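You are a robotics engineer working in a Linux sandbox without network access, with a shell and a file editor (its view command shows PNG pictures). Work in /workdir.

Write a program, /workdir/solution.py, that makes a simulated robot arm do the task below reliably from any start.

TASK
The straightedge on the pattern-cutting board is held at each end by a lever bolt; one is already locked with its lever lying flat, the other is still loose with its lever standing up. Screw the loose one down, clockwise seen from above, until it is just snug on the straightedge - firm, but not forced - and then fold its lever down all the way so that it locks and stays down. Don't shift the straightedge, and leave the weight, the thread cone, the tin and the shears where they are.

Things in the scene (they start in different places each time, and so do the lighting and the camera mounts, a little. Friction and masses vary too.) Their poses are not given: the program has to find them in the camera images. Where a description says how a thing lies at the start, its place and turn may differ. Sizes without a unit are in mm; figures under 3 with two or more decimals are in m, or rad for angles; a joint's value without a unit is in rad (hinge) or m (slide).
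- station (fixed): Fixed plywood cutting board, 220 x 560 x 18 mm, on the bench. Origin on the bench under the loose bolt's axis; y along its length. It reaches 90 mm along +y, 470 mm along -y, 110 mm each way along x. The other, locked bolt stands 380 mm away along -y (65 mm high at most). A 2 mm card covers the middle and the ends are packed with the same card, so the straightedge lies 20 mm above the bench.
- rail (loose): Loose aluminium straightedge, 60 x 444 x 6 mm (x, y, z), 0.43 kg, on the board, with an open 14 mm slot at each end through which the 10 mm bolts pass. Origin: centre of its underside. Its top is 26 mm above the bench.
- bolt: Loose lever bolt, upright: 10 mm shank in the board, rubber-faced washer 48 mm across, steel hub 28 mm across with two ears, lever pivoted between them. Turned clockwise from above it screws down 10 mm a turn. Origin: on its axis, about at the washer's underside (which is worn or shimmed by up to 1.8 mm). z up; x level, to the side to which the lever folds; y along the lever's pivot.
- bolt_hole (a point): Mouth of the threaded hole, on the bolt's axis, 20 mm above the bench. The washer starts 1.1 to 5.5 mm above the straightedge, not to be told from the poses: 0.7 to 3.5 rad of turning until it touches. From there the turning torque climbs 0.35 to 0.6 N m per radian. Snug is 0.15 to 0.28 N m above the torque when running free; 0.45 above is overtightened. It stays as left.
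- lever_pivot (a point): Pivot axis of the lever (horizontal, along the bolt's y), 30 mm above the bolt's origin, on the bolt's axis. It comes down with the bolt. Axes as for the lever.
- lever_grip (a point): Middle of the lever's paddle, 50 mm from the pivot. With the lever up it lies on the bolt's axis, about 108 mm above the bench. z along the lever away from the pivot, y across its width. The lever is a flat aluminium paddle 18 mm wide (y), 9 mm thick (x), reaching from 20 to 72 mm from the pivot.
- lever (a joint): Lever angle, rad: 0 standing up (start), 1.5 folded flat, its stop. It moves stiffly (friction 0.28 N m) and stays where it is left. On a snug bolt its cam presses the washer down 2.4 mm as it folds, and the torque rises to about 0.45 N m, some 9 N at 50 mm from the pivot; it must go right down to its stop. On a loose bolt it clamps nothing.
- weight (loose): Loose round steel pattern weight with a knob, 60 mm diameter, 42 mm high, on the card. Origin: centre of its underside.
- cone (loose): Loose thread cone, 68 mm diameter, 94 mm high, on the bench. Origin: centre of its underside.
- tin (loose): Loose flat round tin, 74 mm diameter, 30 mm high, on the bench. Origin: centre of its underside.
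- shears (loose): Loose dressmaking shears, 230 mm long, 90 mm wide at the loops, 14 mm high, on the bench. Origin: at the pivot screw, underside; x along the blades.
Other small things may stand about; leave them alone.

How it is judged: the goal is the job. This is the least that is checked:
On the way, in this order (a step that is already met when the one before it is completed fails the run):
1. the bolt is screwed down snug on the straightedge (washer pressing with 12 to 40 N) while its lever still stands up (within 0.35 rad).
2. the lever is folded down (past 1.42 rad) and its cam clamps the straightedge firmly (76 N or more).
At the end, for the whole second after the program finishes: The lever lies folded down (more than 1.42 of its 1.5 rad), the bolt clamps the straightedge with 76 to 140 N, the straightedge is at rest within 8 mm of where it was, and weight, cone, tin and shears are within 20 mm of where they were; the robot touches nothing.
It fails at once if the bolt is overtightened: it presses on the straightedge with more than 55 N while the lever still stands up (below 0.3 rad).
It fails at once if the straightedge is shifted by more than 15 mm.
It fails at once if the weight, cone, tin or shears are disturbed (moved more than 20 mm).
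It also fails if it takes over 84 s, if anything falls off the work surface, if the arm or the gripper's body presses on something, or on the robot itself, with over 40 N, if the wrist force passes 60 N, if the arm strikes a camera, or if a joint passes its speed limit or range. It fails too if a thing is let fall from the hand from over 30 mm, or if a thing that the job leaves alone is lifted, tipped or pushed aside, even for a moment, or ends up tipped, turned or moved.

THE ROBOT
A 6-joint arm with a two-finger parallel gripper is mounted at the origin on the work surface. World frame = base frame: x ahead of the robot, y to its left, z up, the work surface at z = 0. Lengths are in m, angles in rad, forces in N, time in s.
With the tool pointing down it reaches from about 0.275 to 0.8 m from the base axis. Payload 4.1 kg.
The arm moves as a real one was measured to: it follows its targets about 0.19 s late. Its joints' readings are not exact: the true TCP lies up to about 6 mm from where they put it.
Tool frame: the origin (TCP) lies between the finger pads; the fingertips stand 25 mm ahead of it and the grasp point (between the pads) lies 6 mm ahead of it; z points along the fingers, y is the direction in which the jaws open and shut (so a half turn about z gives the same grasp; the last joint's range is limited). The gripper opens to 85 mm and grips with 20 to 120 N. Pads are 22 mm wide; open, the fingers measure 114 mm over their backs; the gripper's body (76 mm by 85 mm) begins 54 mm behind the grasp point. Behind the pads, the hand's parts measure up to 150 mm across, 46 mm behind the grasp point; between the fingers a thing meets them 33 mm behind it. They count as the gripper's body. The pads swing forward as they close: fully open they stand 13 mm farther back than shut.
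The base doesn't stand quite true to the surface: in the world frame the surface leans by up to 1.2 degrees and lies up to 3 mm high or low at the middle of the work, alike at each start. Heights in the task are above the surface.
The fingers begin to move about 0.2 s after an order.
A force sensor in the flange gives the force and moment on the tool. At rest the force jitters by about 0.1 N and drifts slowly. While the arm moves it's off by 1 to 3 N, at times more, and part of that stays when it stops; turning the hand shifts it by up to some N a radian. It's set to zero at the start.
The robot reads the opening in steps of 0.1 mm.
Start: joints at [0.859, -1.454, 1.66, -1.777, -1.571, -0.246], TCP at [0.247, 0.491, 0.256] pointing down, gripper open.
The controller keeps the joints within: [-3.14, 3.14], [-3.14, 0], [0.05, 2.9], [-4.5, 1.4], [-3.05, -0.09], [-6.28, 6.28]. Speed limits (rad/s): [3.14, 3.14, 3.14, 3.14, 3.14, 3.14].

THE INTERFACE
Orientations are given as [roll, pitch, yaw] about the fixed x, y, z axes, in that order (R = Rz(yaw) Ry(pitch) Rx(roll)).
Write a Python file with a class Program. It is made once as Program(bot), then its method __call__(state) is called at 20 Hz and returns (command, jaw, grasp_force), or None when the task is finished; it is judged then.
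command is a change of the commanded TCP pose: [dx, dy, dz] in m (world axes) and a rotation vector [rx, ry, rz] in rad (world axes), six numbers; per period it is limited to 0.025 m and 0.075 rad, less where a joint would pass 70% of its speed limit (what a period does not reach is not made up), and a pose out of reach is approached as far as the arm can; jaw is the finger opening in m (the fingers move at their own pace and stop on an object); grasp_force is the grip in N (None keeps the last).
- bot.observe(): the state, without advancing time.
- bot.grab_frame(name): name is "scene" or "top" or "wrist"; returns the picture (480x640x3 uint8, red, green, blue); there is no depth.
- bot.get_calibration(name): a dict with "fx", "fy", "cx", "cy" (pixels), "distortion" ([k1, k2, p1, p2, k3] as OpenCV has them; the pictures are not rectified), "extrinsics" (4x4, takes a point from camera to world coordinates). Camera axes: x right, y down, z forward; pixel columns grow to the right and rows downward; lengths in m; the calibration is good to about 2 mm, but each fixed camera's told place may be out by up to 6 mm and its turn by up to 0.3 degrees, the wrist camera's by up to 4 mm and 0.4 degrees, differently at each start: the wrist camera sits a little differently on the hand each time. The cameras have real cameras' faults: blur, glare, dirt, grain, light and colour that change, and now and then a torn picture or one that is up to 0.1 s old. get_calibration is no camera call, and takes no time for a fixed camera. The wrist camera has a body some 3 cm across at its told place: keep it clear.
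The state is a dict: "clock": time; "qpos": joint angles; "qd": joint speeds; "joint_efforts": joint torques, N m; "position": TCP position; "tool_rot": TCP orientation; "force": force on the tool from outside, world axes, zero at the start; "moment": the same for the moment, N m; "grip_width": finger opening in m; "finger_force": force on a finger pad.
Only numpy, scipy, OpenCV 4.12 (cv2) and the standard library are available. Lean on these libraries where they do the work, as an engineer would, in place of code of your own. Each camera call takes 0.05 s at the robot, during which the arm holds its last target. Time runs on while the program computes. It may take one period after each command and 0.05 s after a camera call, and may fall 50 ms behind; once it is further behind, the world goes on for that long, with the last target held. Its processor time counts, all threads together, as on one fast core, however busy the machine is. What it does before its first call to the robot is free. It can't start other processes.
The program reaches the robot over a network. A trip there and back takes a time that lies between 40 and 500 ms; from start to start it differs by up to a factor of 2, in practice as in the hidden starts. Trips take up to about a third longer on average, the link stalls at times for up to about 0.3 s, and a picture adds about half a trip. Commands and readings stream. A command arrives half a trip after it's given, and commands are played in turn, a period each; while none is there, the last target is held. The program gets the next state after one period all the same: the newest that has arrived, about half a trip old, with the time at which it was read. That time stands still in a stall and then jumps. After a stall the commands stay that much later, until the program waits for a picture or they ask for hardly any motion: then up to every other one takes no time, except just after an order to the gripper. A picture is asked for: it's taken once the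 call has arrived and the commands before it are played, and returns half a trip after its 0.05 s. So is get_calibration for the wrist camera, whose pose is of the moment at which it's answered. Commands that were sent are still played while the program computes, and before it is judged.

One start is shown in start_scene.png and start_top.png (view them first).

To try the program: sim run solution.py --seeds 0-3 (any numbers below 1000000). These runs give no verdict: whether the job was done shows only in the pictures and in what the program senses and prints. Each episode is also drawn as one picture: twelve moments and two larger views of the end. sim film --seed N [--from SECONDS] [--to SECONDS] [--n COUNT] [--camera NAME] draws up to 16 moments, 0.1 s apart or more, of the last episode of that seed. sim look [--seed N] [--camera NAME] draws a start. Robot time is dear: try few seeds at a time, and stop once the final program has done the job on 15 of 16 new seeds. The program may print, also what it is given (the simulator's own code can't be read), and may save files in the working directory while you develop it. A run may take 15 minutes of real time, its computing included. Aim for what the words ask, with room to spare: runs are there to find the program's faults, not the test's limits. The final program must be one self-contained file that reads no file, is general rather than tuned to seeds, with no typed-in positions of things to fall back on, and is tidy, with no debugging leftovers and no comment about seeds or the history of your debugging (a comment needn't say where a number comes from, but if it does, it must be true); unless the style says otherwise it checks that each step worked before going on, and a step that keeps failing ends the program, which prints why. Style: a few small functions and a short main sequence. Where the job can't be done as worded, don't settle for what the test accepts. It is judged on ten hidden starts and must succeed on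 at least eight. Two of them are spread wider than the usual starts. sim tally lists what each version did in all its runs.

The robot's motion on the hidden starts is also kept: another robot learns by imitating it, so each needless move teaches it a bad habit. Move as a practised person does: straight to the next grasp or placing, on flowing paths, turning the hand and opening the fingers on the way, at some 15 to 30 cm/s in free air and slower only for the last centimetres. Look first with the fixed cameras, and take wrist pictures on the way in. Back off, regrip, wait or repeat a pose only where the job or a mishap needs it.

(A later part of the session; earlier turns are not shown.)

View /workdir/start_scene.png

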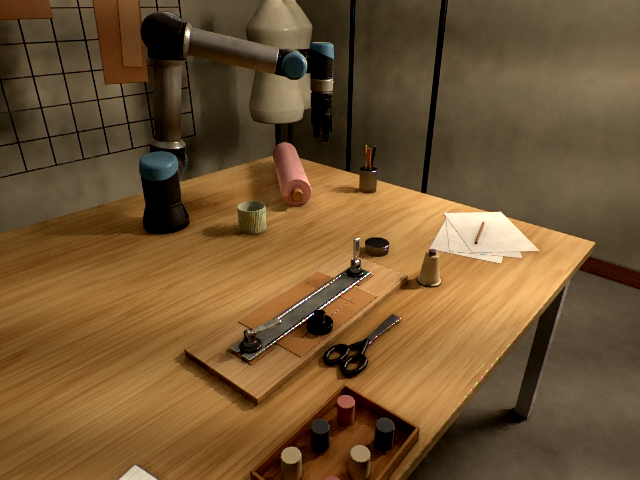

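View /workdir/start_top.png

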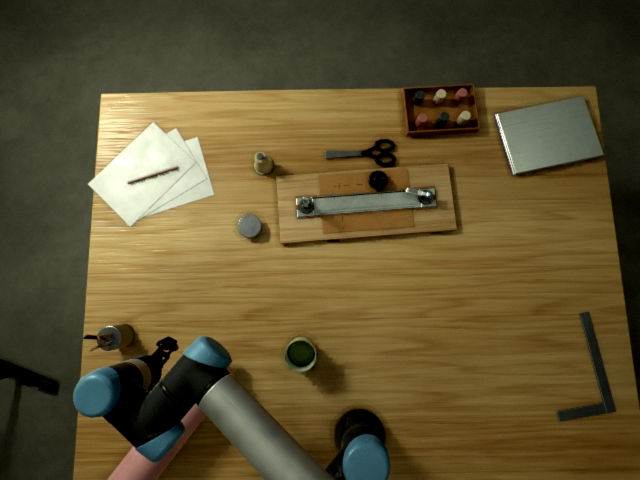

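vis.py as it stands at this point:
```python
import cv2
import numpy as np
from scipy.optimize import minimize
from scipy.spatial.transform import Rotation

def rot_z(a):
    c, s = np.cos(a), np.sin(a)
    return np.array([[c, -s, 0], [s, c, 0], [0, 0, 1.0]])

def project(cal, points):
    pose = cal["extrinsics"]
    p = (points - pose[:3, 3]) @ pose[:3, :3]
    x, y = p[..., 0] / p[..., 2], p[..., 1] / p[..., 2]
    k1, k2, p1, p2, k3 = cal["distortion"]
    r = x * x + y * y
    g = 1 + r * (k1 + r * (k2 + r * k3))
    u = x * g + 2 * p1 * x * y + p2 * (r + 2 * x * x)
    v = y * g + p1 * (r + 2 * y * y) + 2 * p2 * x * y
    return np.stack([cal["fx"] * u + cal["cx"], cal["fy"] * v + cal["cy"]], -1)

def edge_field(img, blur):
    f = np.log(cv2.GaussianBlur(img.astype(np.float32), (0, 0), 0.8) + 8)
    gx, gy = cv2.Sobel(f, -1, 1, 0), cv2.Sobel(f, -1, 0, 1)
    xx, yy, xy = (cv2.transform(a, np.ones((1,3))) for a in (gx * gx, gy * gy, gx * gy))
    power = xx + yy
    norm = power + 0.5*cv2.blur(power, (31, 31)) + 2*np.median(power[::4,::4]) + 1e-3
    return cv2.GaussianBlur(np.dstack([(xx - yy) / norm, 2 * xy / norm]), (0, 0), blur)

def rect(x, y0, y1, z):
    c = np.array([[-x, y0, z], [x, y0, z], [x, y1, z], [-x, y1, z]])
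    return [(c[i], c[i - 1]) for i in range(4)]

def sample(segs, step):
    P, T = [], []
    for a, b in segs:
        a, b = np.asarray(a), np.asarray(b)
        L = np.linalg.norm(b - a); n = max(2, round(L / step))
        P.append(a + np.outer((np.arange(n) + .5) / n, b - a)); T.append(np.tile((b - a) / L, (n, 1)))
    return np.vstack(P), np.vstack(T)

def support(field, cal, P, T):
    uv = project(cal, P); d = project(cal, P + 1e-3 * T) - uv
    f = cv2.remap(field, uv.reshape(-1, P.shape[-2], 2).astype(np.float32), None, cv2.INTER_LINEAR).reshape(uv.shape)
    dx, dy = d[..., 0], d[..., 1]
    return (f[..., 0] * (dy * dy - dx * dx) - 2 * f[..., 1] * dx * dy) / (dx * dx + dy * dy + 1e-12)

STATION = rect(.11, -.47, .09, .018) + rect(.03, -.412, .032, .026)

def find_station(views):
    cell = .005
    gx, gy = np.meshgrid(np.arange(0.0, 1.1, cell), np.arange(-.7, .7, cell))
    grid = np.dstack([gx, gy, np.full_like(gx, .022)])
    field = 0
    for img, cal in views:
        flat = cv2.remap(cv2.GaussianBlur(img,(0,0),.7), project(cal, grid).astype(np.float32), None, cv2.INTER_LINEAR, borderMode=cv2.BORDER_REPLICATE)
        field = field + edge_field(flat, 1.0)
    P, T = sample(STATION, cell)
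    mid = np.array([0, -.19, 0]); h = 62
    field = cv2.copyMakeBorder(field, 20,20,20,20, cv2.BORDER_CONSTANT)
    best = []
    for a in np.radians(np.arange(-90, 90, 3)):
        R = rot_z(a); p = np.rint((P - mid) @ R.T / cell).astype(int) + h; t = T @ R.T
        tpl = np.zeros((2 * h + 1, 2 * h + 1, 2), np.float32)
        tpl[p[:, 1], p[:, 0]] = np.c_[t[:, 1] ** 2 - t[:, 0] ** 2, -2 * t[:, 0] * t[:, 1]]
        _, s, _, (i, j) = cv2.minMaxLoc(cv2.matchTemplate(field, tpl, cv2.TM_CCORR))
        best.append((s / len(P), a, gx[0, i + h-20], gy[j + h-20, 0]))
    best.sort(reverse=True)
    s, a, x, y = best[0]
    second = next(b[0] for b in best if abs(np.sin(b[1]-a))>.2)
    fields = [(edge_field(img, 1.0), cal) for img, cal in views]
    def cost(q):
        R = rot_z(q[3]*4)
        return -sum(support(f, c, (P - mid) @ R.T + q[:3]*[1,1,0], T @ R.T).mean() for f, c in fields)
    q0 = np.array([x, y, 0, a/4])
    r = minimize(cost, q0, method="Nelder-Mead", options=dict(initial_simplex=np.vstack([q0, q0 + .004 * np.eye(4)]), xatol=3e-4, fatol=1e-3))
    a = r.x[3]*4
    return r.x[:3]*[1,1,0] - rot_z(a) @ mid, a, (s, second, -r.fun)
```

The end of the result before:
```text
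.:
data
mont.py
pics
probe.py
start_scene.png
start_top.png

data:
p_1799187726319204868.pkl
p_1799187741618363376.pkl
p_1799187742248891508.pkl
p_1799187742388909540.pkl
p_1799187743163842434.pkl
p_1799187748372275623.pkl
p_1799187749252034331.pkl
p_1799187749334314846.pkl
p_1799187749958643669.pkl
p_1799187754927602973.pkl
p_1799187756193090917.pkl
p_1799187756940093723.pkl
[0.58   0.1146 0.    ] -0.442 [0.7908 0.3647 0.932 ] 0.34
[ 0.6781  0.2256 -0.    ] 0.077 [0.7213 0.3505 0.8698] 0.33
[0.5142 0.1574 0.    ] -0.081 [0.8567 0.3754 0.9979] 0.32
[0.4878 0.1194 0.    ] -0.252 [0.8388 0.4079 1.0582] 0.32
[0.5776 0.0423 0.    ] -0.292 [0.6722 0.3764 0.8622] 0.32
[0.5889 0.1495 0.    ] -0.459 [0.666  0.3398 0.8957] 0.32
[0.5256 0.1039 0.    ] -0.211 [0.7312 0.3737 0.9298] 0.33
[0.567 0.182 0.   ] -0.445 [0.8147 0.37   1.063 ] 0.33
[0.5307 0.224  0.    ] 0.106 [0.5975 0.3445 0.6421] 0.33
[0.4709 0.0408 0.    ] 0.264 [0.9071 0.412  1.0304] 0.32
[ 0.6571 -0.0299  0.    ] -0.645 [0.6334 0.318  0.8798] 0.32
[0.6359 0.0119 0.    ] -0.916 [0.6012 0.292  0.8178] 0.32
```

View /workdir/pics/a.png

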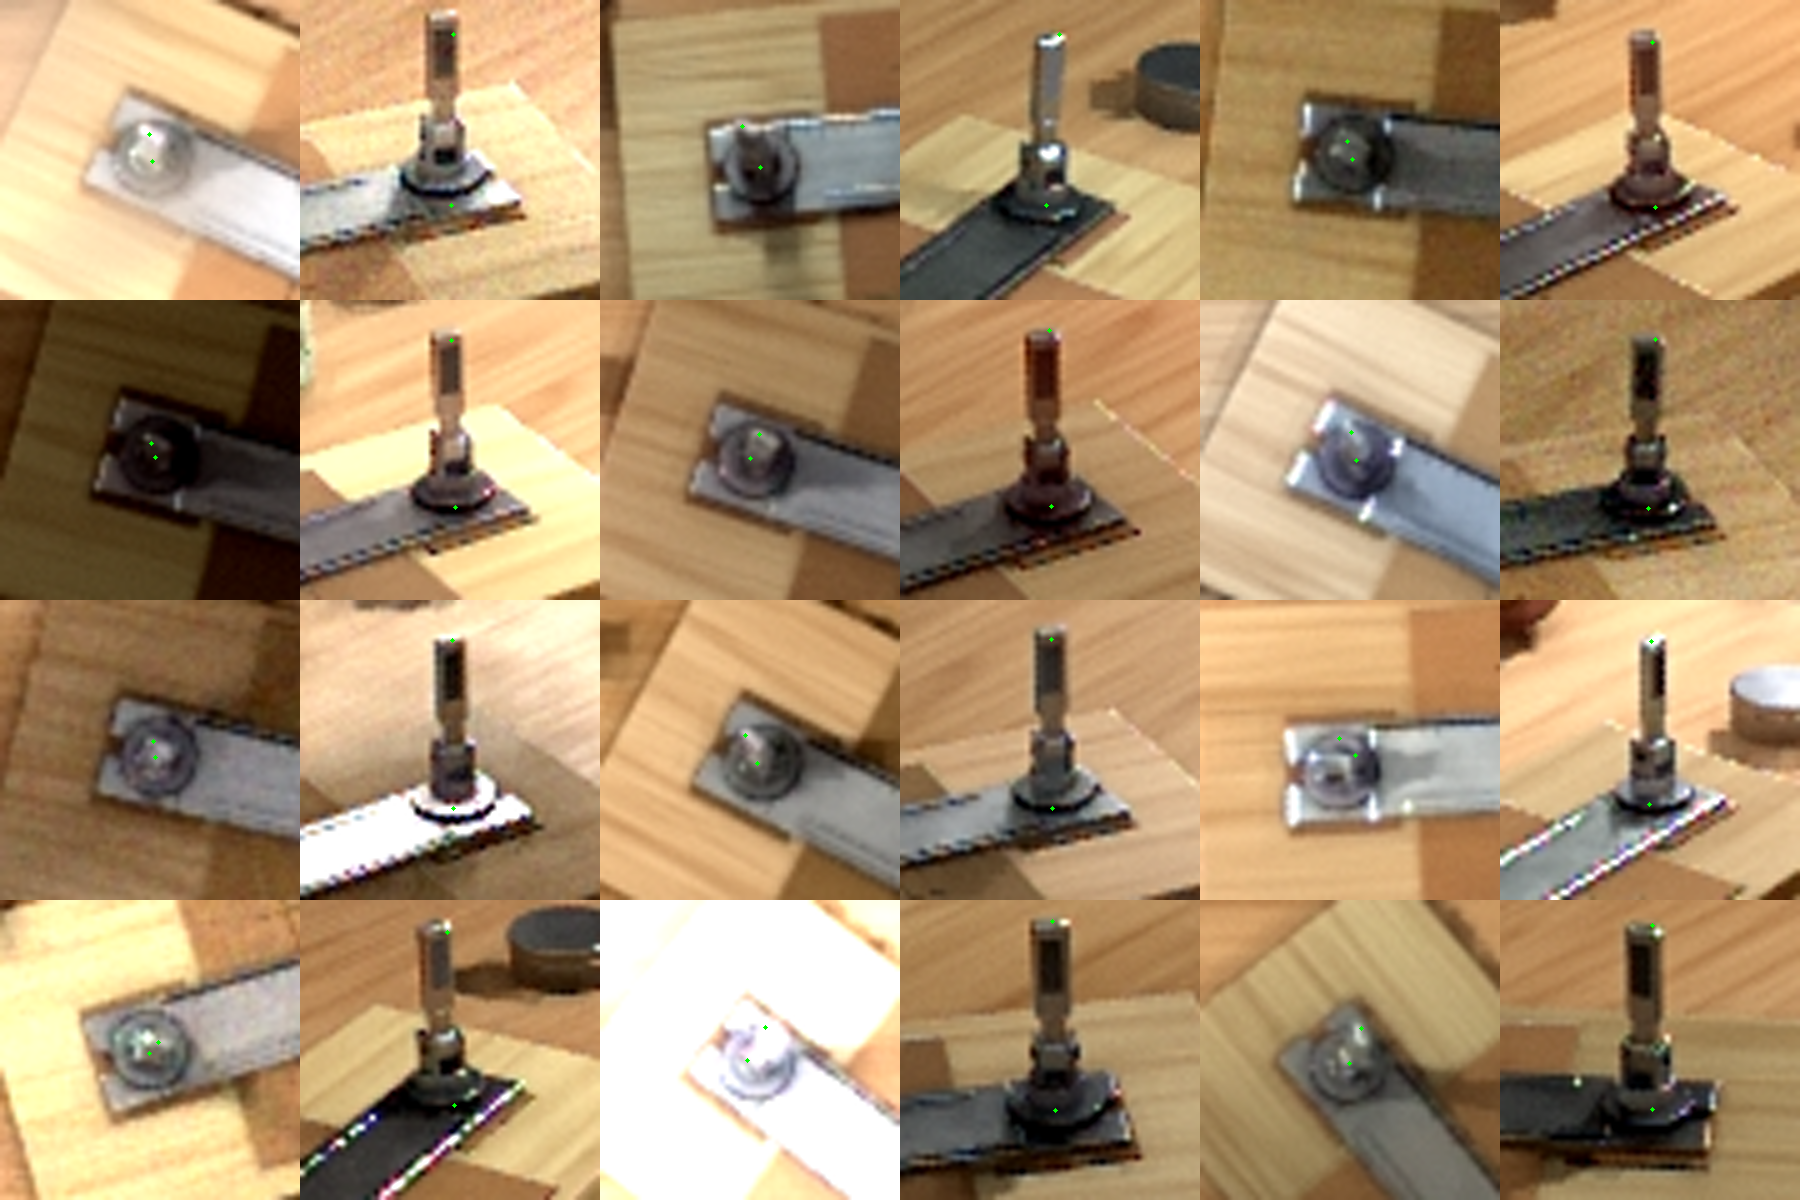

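```bash
cd /workdir; cat vis.py > probe2.py; cat >> probe2.py <<'E'
import pickle,time
class Program:
    def __init__(s,bot): s.bot=bot; s.g=s.run()
    def __call__(s,st):
        s.st=st
        return next(s.g,None)
    def move(s,p,yaw,T):
        n=int(T*20);u=np.linspace(0,1,n+1);w=np.diff(u*u*(3-2*u))
        for k in w: yield np.r_[(p-s.p)*k,0,0,(yaw-s.yaw)*k],.085,None
        s.p,s.yaw=p,yaw
        for i in range(10): yield np.zeros(6),.085,None
    def run(s):
        b=s.bot; s.p=s.st['position'];s.yaw=s.st['tool_rot'][2]
        v=[(b.grab_frame(n),b.get_calibration(n)) for n in('top','scene')]
        o,a,_=find_station(v);W=[]
        for dy,off,z,T in[(1.57,0,.19,2.5),(0,.03,.17,1.8),(-1.57,.03,.17,1.8),(-3.14,.03,.17,1.8)]:
            yield from s.move(o+rot_z(a+dy)@[off,0,z],a+dy,T)
            W.append((b.grab_frame('wrist'),b.get_calibration('wrist')))
            print(s.st['qpos'].round(2),s.st['force'].round(2),s.st['moment'].round(3))
        pickle.dump((o,a,v,W),open('data/w_%d.pkl'%time.time_ns(),'wb'))
E
sim run probe2.py --seeds 0-1; python - <<'E'
import pickle,glob
from vis import *
rows=[]
for f in sorted(glob.glob('data/w_*')):
    o,a,v,W=pickle.load(open(f,'rb'));r=[]
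    for im,c in W:
        u=project(c,o+[0,0,.085])
        r.append(cv2.resize(cv2.getRectSubPix(im,(160,240),tuple(u))[...,::-1],None,fx=3,fy=3,interpolation=cv2.INTER_CUBIC))
    rows.append(np.hstack(r))
cv2.imwrite('pics/a.png',np.vstack(rows))
E
```

View /workdir/pics/a.png

```text
seed 0: ran (12.57 s, 0.33 s of it while the program computed)
  peaks (forces smoothed over 0.04 s; joint_speed as a share of its limit): {'wrist_N': 0.52, 'joint_speed': 0.42}
  printed:
    [-0.03 -1.31  1.67 -1.92 -1.57 -1.16] [-1.16  0.62  0.03] [ 0.035  0.037 -0.002]
    [-0.05 -1.24  1.63 -1.95 -1.57  0.39] [ 4.24 -6.44  0.11] [-0.208 -0.143 -0.072]
    [-0.08 -1.33  1.75 -1.99 -1.57  1.93] [ -1.72 -11.38   0.16] [-0.383  0.06  -0.092]
    [-0.01 -1.35  1.77 -1.99 -1.57  3.57] [-6.98 -5.17 -0.3 ] [-0.156  0.239 -0.027]
seed 1: ran (12.77 s, 0.33 s of it while the program computed)
  peaks (forces smoothed over 0.04 s; joint_speed as a share of its limit): {'wrist_N': 0.53, 'joint_speed': 0.42}
  printed:
    [ 0.13 -1.03  1.25 -1.8  -1.57 -1.52] [ 1.25  2.76 -0.1 ] [ 0.01  -0.014 -0.012]
    [ 0.13 -0.94  1.17 -1.8  -1.57  0.05] [-4.59 -0.15  0.25] [ 0.009  0.016 -0.019]
    [ 0.09 -1.03  1.31 -1.85 -1.57  1.58] [-5.9   5.28  0.11] [ 0.03   0.022 -0.122]
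    [ 0.13 -1.08  1.39 -1.88 -1.57  3.2 ] [-0.3   6.78 -0.01] [ 0.039  0.002 -0.103]
seed 0 drawn, picture: /workdir/pics/film_14_0.png
seed 1 drawn, picture: /workdir/pics/film_14_1.png
2 run
```

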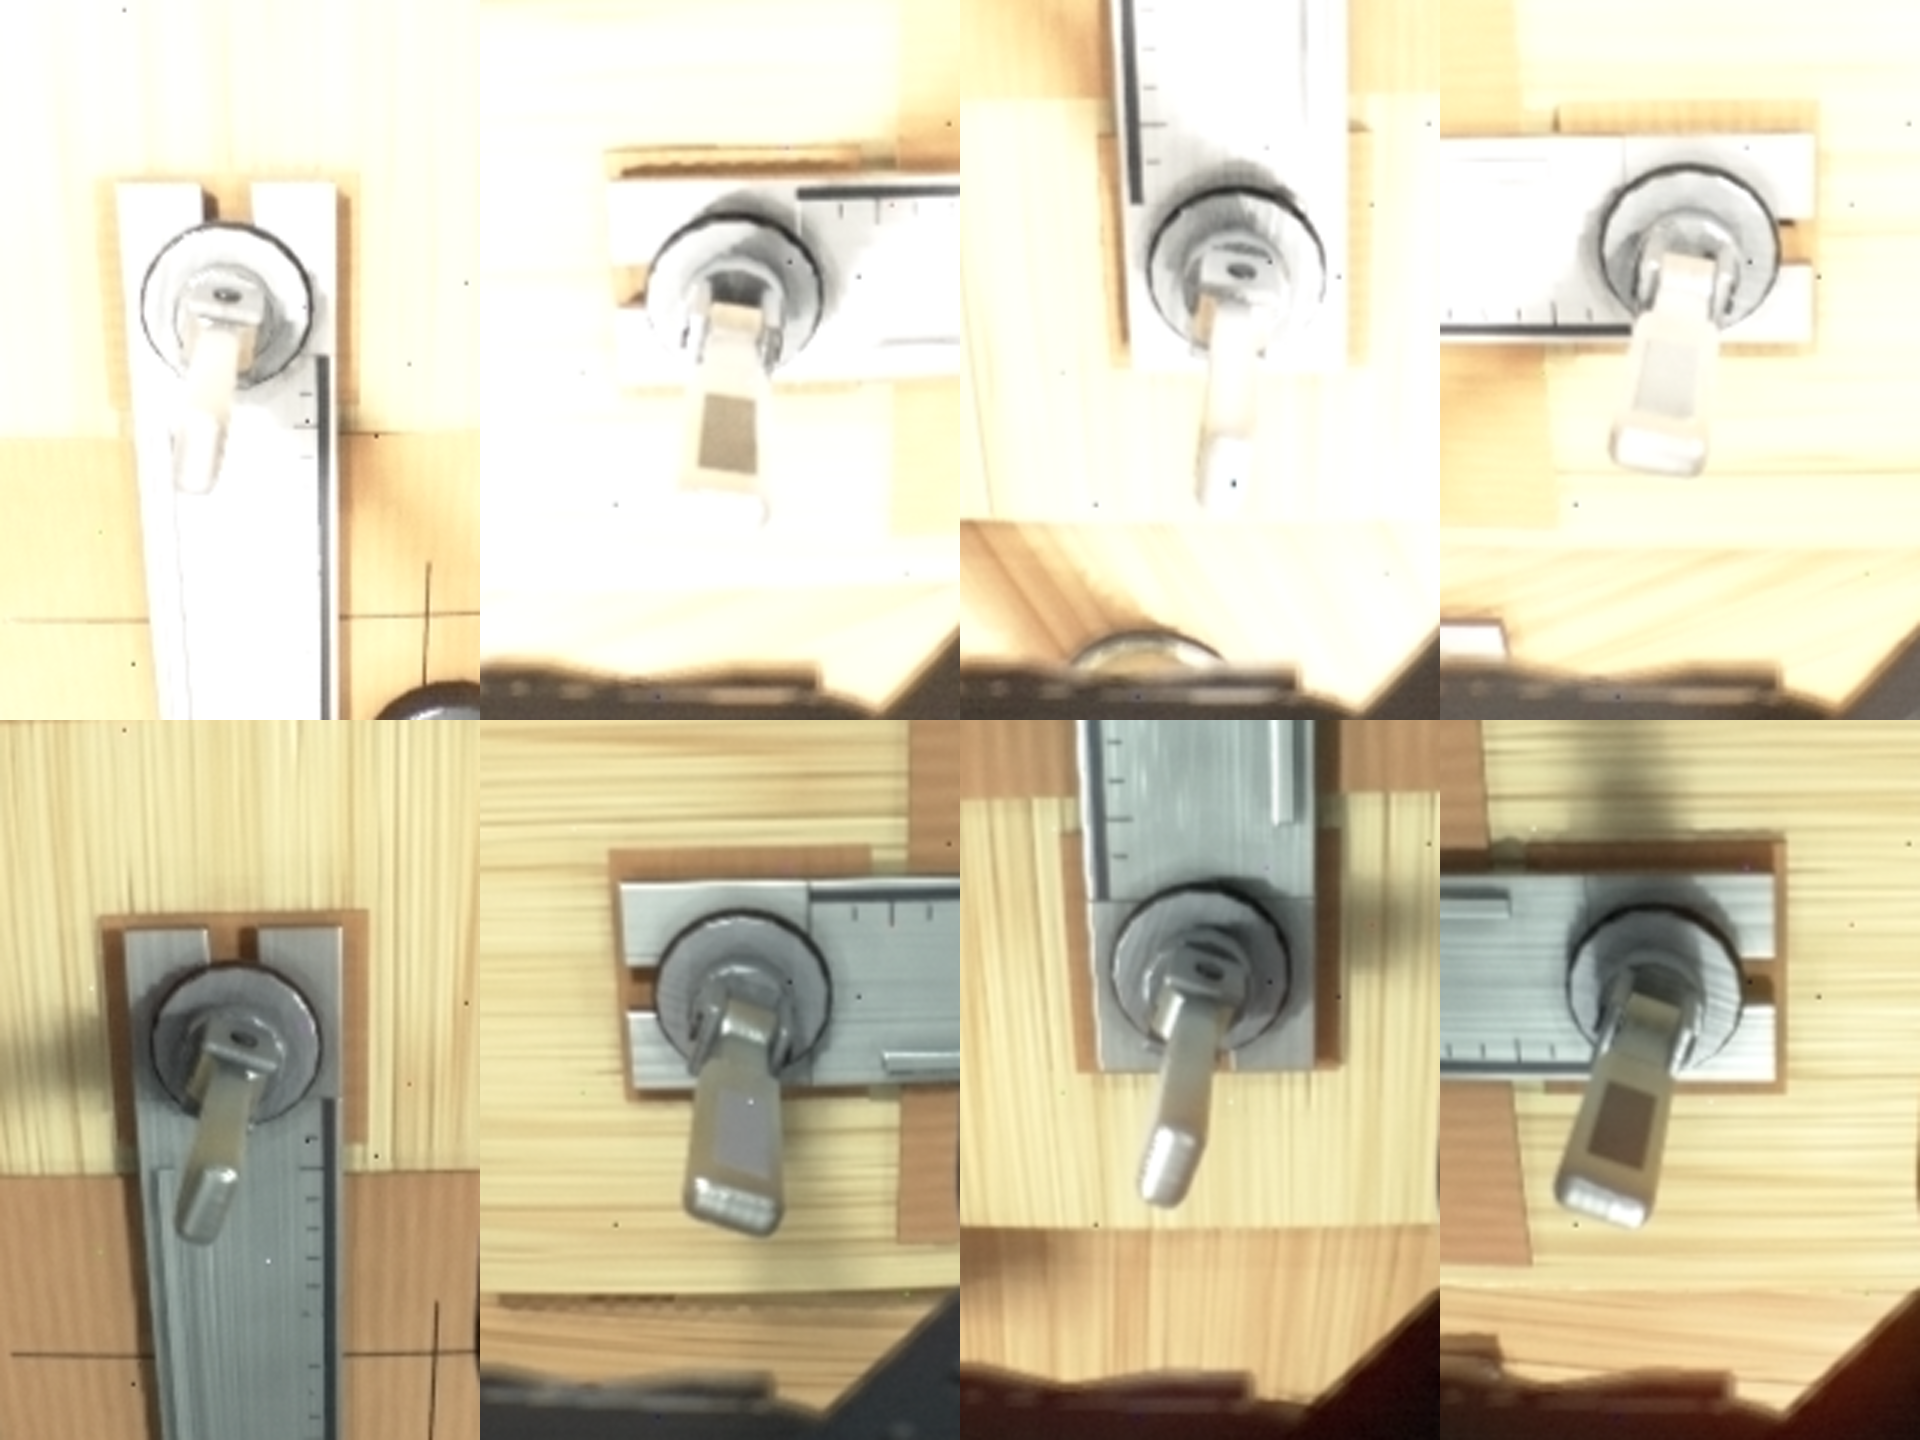

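```bash
cd /workdir; python - <<'E'
import pickle,glob
from vis import *
D=[pickle.load(open(f,'rb')) for f in sorted(glob.glob('data/p_*'))]
rows=[]
for d in D[:8]:
    im,c=d['wrist'];s=d['state'];R=Rotation.from_euler('xyz',s['tool_rot']).as_matrix()
    cr=cv2.resize(im[270:390,130:450,::-1],None,fx=3,fy=3,interpolation=cv2.INTER_CUBIC)
    for x in(-.011,.011):
      for y in(-.0427,.0427,-.05,.05):
        for z in (.012,-.0255):
          u=project(c,s['position']+R@[x,y,z]);cv2.circle(cr,tuple(((u-[130,270]+.5)*3).astype(int)),2,(0,255,0) if z>0 else (0,0,255),-1)
    rows.append(cr)
cv2.imwrite('pics/a.png',np.vstack([np.hstack(rows[i:i+2]) for i in range(0,8,2)]))
E
```

View /workdir/pics/a.png

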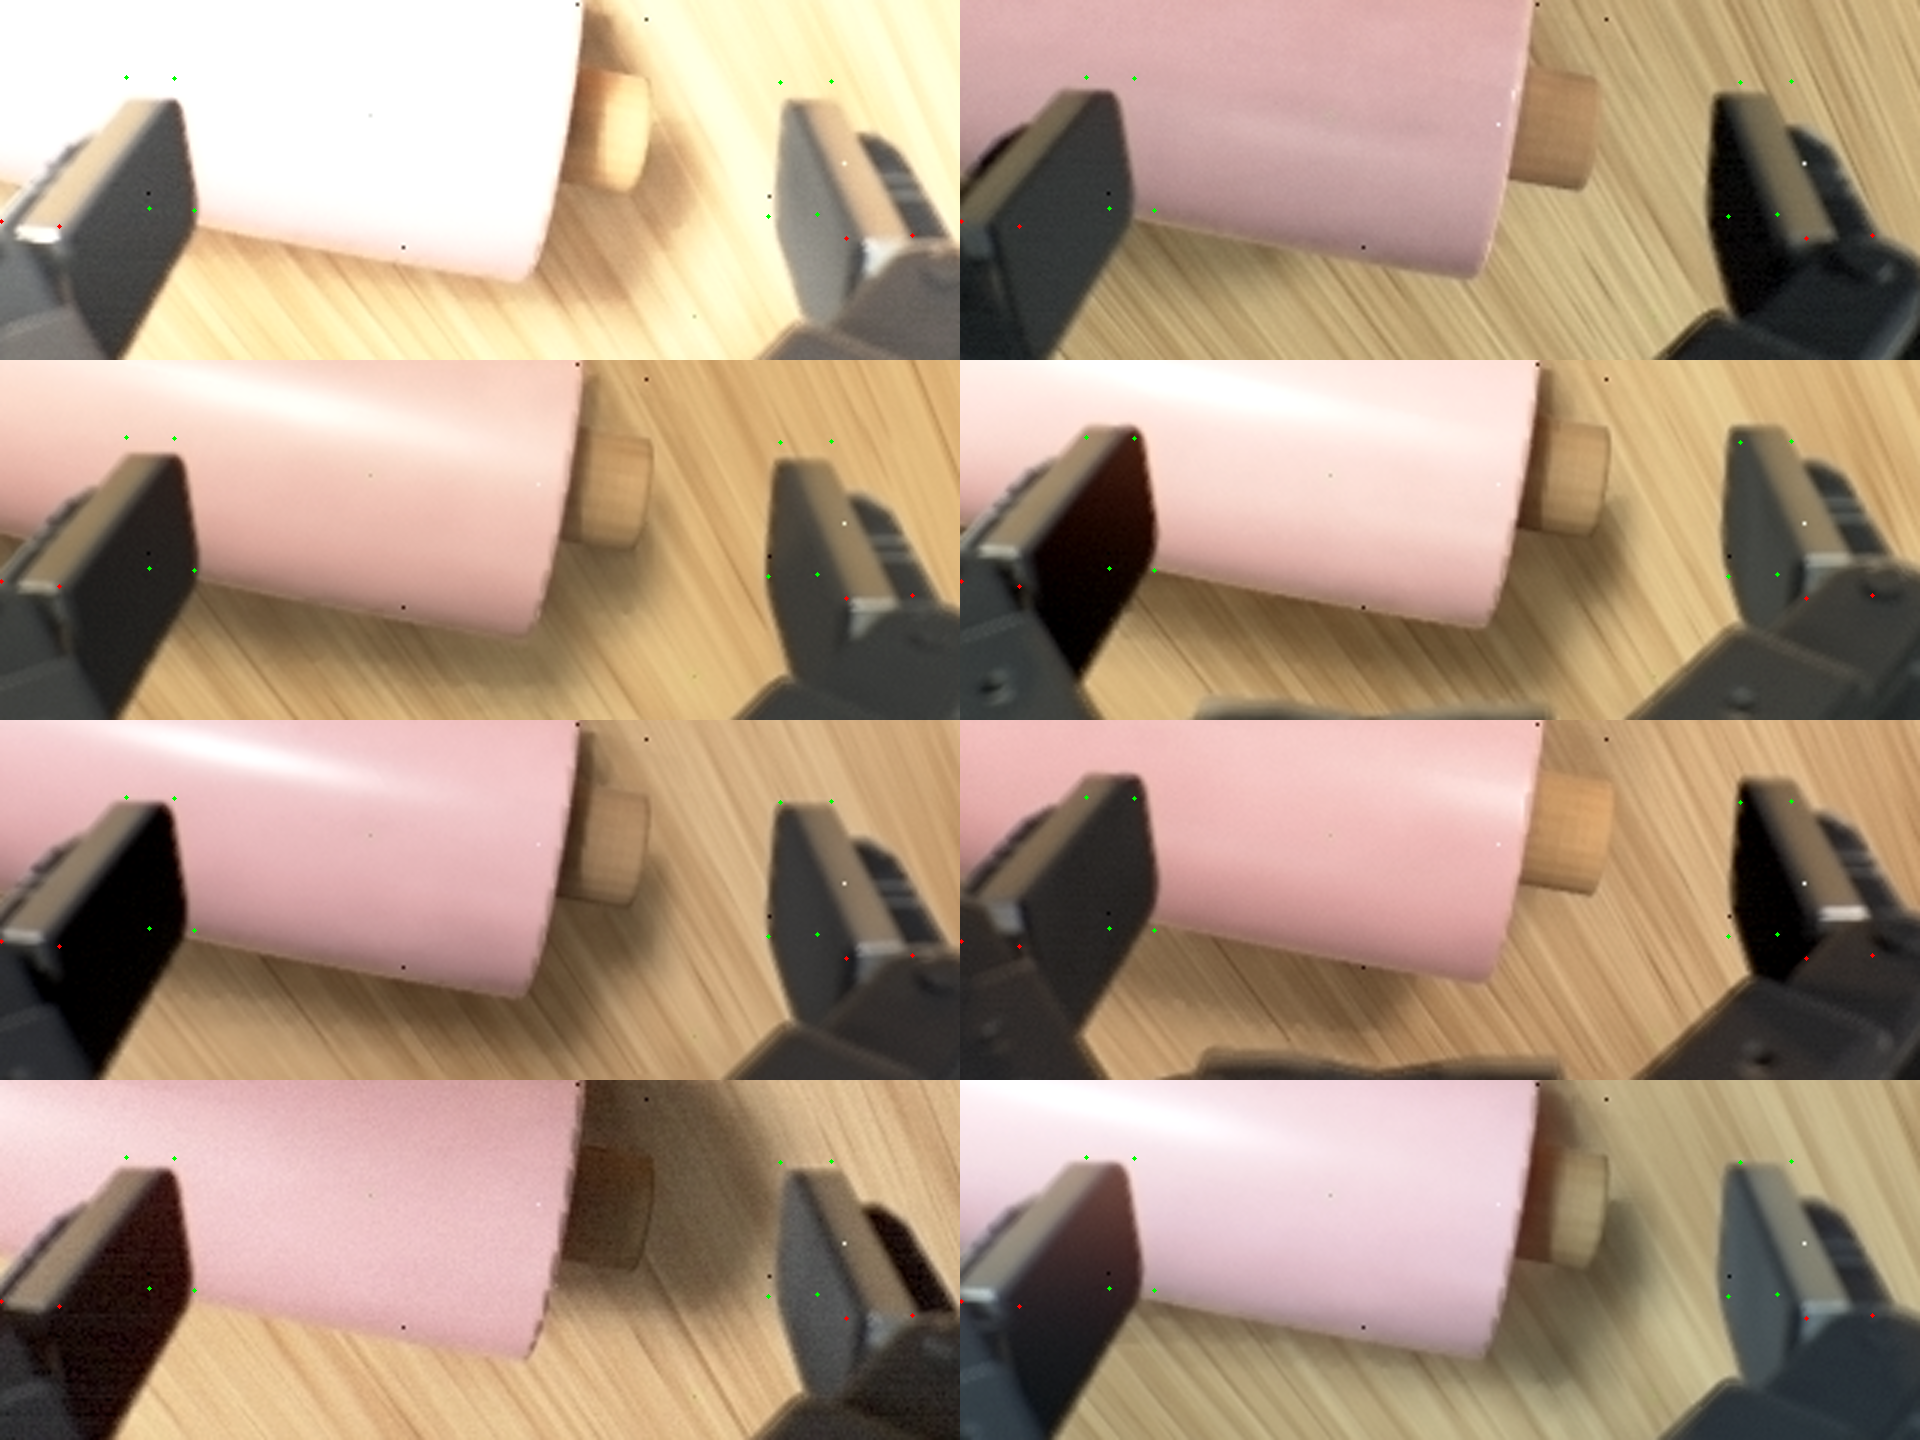

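```bash
cd /workdir; cat > vis2.py <<'E'
from vis import *
def lookup(img, uv):
    out = cv2.remap(img, uv.reshape(-1, uv.shape[-2], 2).astype(np.float32), None, cv2.INTER_LINEAR)
    return out.reshape(uv.shape[:-1] + img.shape[2:])
def best_fit(score, spans, steps):
    axes = [np.arange(-s, s + d / 2, d) for s, d in zip(spans, steps)]
    grid = np.stack(np.meshgrid(*axes), -1).reshape(-1, len(axes))
    q = grid[np.argmax(score(grid))] / steps
    r = minimize(lambda u: -score((u * steps)[None])[0], q, method="Nelder-Mead",
                 options=dict(initial_simplex=np.vstack([q, q + .5*np.eye(len(q))]), xatol=.05, fatol=1e-3, maxfev=150))
    return r.x * steps, -r.fun
def pads(w):
    segs=[]
    for s in (-1,1):
        i,o=s*w/2,s*(w/2+.007)
        c=[(.011,o,-.005),(.011,o,.012),(.011,i,.012),(-.011,i,.012),(-.011,i,-.008)]
        segs+=zip(c,c[1:])
    return sample(segs,.0015)
def fix_cam(field,cal,p,R,w=.0854):
    P,T=pads(w);P=P@R.T+p;T=T@R.T
    d,s=best_fit(lambda q:support(field,cal,P-q[:,None],T).mean(-1),[.006,.006,.004],np.array([.001,.001,.002]))
    E=cal['extrinsics'].copy();E[:3,3]+=d
    return dict(cal,extrinsics=E),d,s,P
A=np.linspace(0,2*np.pi,48,endpoint=False);RING=np.c_[np.cos(A),np.sin(A),0*A]
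def washer(im,cal,o):
    g=np.log(cv2.GaussianBlur(cv2.cvtColor(im,cv2.COLOR_RGB2GRAY).astype(np.float32),(0,0),.7)+8)
    def sc(q):
        a,b,c=(lookup(g,project(cal,o+q[:,None]+r*RING)) for r in(.022,.024,.026))
        return np.tanh((np.minimum(a,c)-b)/.3).mean(-1)*.5+np.tanh(((a+c)/2-b)/.3).mean(-1)*.5
    d,s=best_fit(sc,[.021,.021,0],np.array([.001,.001,.004]))
    return o+d,s
def paddle():
    segs=[]
    for s in(-1,1):
        segs+=[((s*.0047,-.007,.099),(s*.0047,.007,.099)),((-.003,s*.009,.100),(.003,s*.009,.100))]
        segs+=[((s*.0045,t*.009,.052),(s*.0045,t*.009,.097)) for t in(-1,1)]
    return sample(segs,.0015)
E
cat > t2.py <<'E'
import pickle,glob,time
from vis2 import *
np.set_printoptions(precision=1,suppress=True)
d=pickle.load(open(sorted(glob.glob('data/p_*'))[0],'rb'))
s=d['state'];T=np.eye(4);T[:3,:3]=Rotation.from_euler('xyz',s['tool_rot']).as_matrix();T[:3,3]=s['position']
X=np.linalg.inv(T)@d['wrist'][1]['extrinsics']
rows=[]
for f in sorted(glob.glob('data/w_*')):
    o,a,v,W=pickle.load(open(f,'rb'));r=[]
    for im,c in W:
        T=c['extrinsics']@np.linalg.inv(X);fl=edge_field(im,1.0)
        c,d,s,P=fix_cam(fl,c,T[:3,3],T[:3,:3])
        w,s2=washer(im,c,o+[0,0,.031])
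        print(d@T[:3,:3]*1e3,round(s,2),w*1e3,round(s2,2))
        u=project(c,w+[0,0,.055])
        cr=cv2.resize(cv2.getRectSubPix(im,(96,144),tuple(u))[...,::-1],None,fx=5,fy=5,interpolation=cv2.INTER_CUBIC)
        for q in project(c,np.vstack([w+.024*RING,w+paddle()[0]@rot_z(a-.27).T-[0,0,.002]])):
            cv2.circle(cr,tuple(((q-u+[48,72])*5).astype(int)),1,(0,200,0),-1)
        r.append(cr)
    rows.append(np.hstack(r))
cv2.imwrite('pics/a.png',np.vstack(rows))
for f in sorted(glob.glob('data/p_*')):
    im,c=pickle.load(open(f,'rb'))['wrist'];T=c['extrinsics']@np.linalg.inv(X)
    c,d,s,P=fix_cam(edge_field(im,1.0),c,T[:3,3],T[:3,:3]);print(d@T[:3,:3]*1e3,round(s,2))
E
python t2.py
```

View /workdir/pics/a.png

```text
[ 2.2 -0.6  0.9] 0.53 [572.2 116.1  25.4] 0.58
[ 1.9 -0.8  1.3] 0.48 [572.7 118.7  28. ] 0.47
[ 2.1 -0.8  0.9] 0.56 [575.4 118.3  26.7] 0.57
[ 2.2 -0.7  1.1] 0.58 [575.  115.4  26.2] 0.61
[ 1.6  3.3 -0.3] 0.6 [677.4 218.3  29. ] 0.63
[ 1.5  3.4 -0.6] 0.6 [675.5 219.2  27.9] 0.65
[1.7 3.3 0.1] 0.65 [678.1 219.6  30.9] 0.68
[ 1.5  3.2 -0.4] 0.62 [679.2 218.9  29.3] 0.59
[ 2.  -0.8  1.7] 0.65
[1.2 3.1 1.1] 0.66
[ 2.8  0.1 -0.7] 0.69
[-0.9  0.6 -3. ] 0.64
[-0.7  0.6  1.9] 0.65
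[-3.2 -0.4 -1.6] 0.64
[-0.3 -0.7  3. ] 0.65
[-0.   1.7  0.4] 0.66
[0.7 2.1 0.6] 0.67
[-0.2 -1.   0.8] 0.67
[ 2.   3.2 -1.6] 0.66
[ 3.  -0.6 -1. ] 0.64
```

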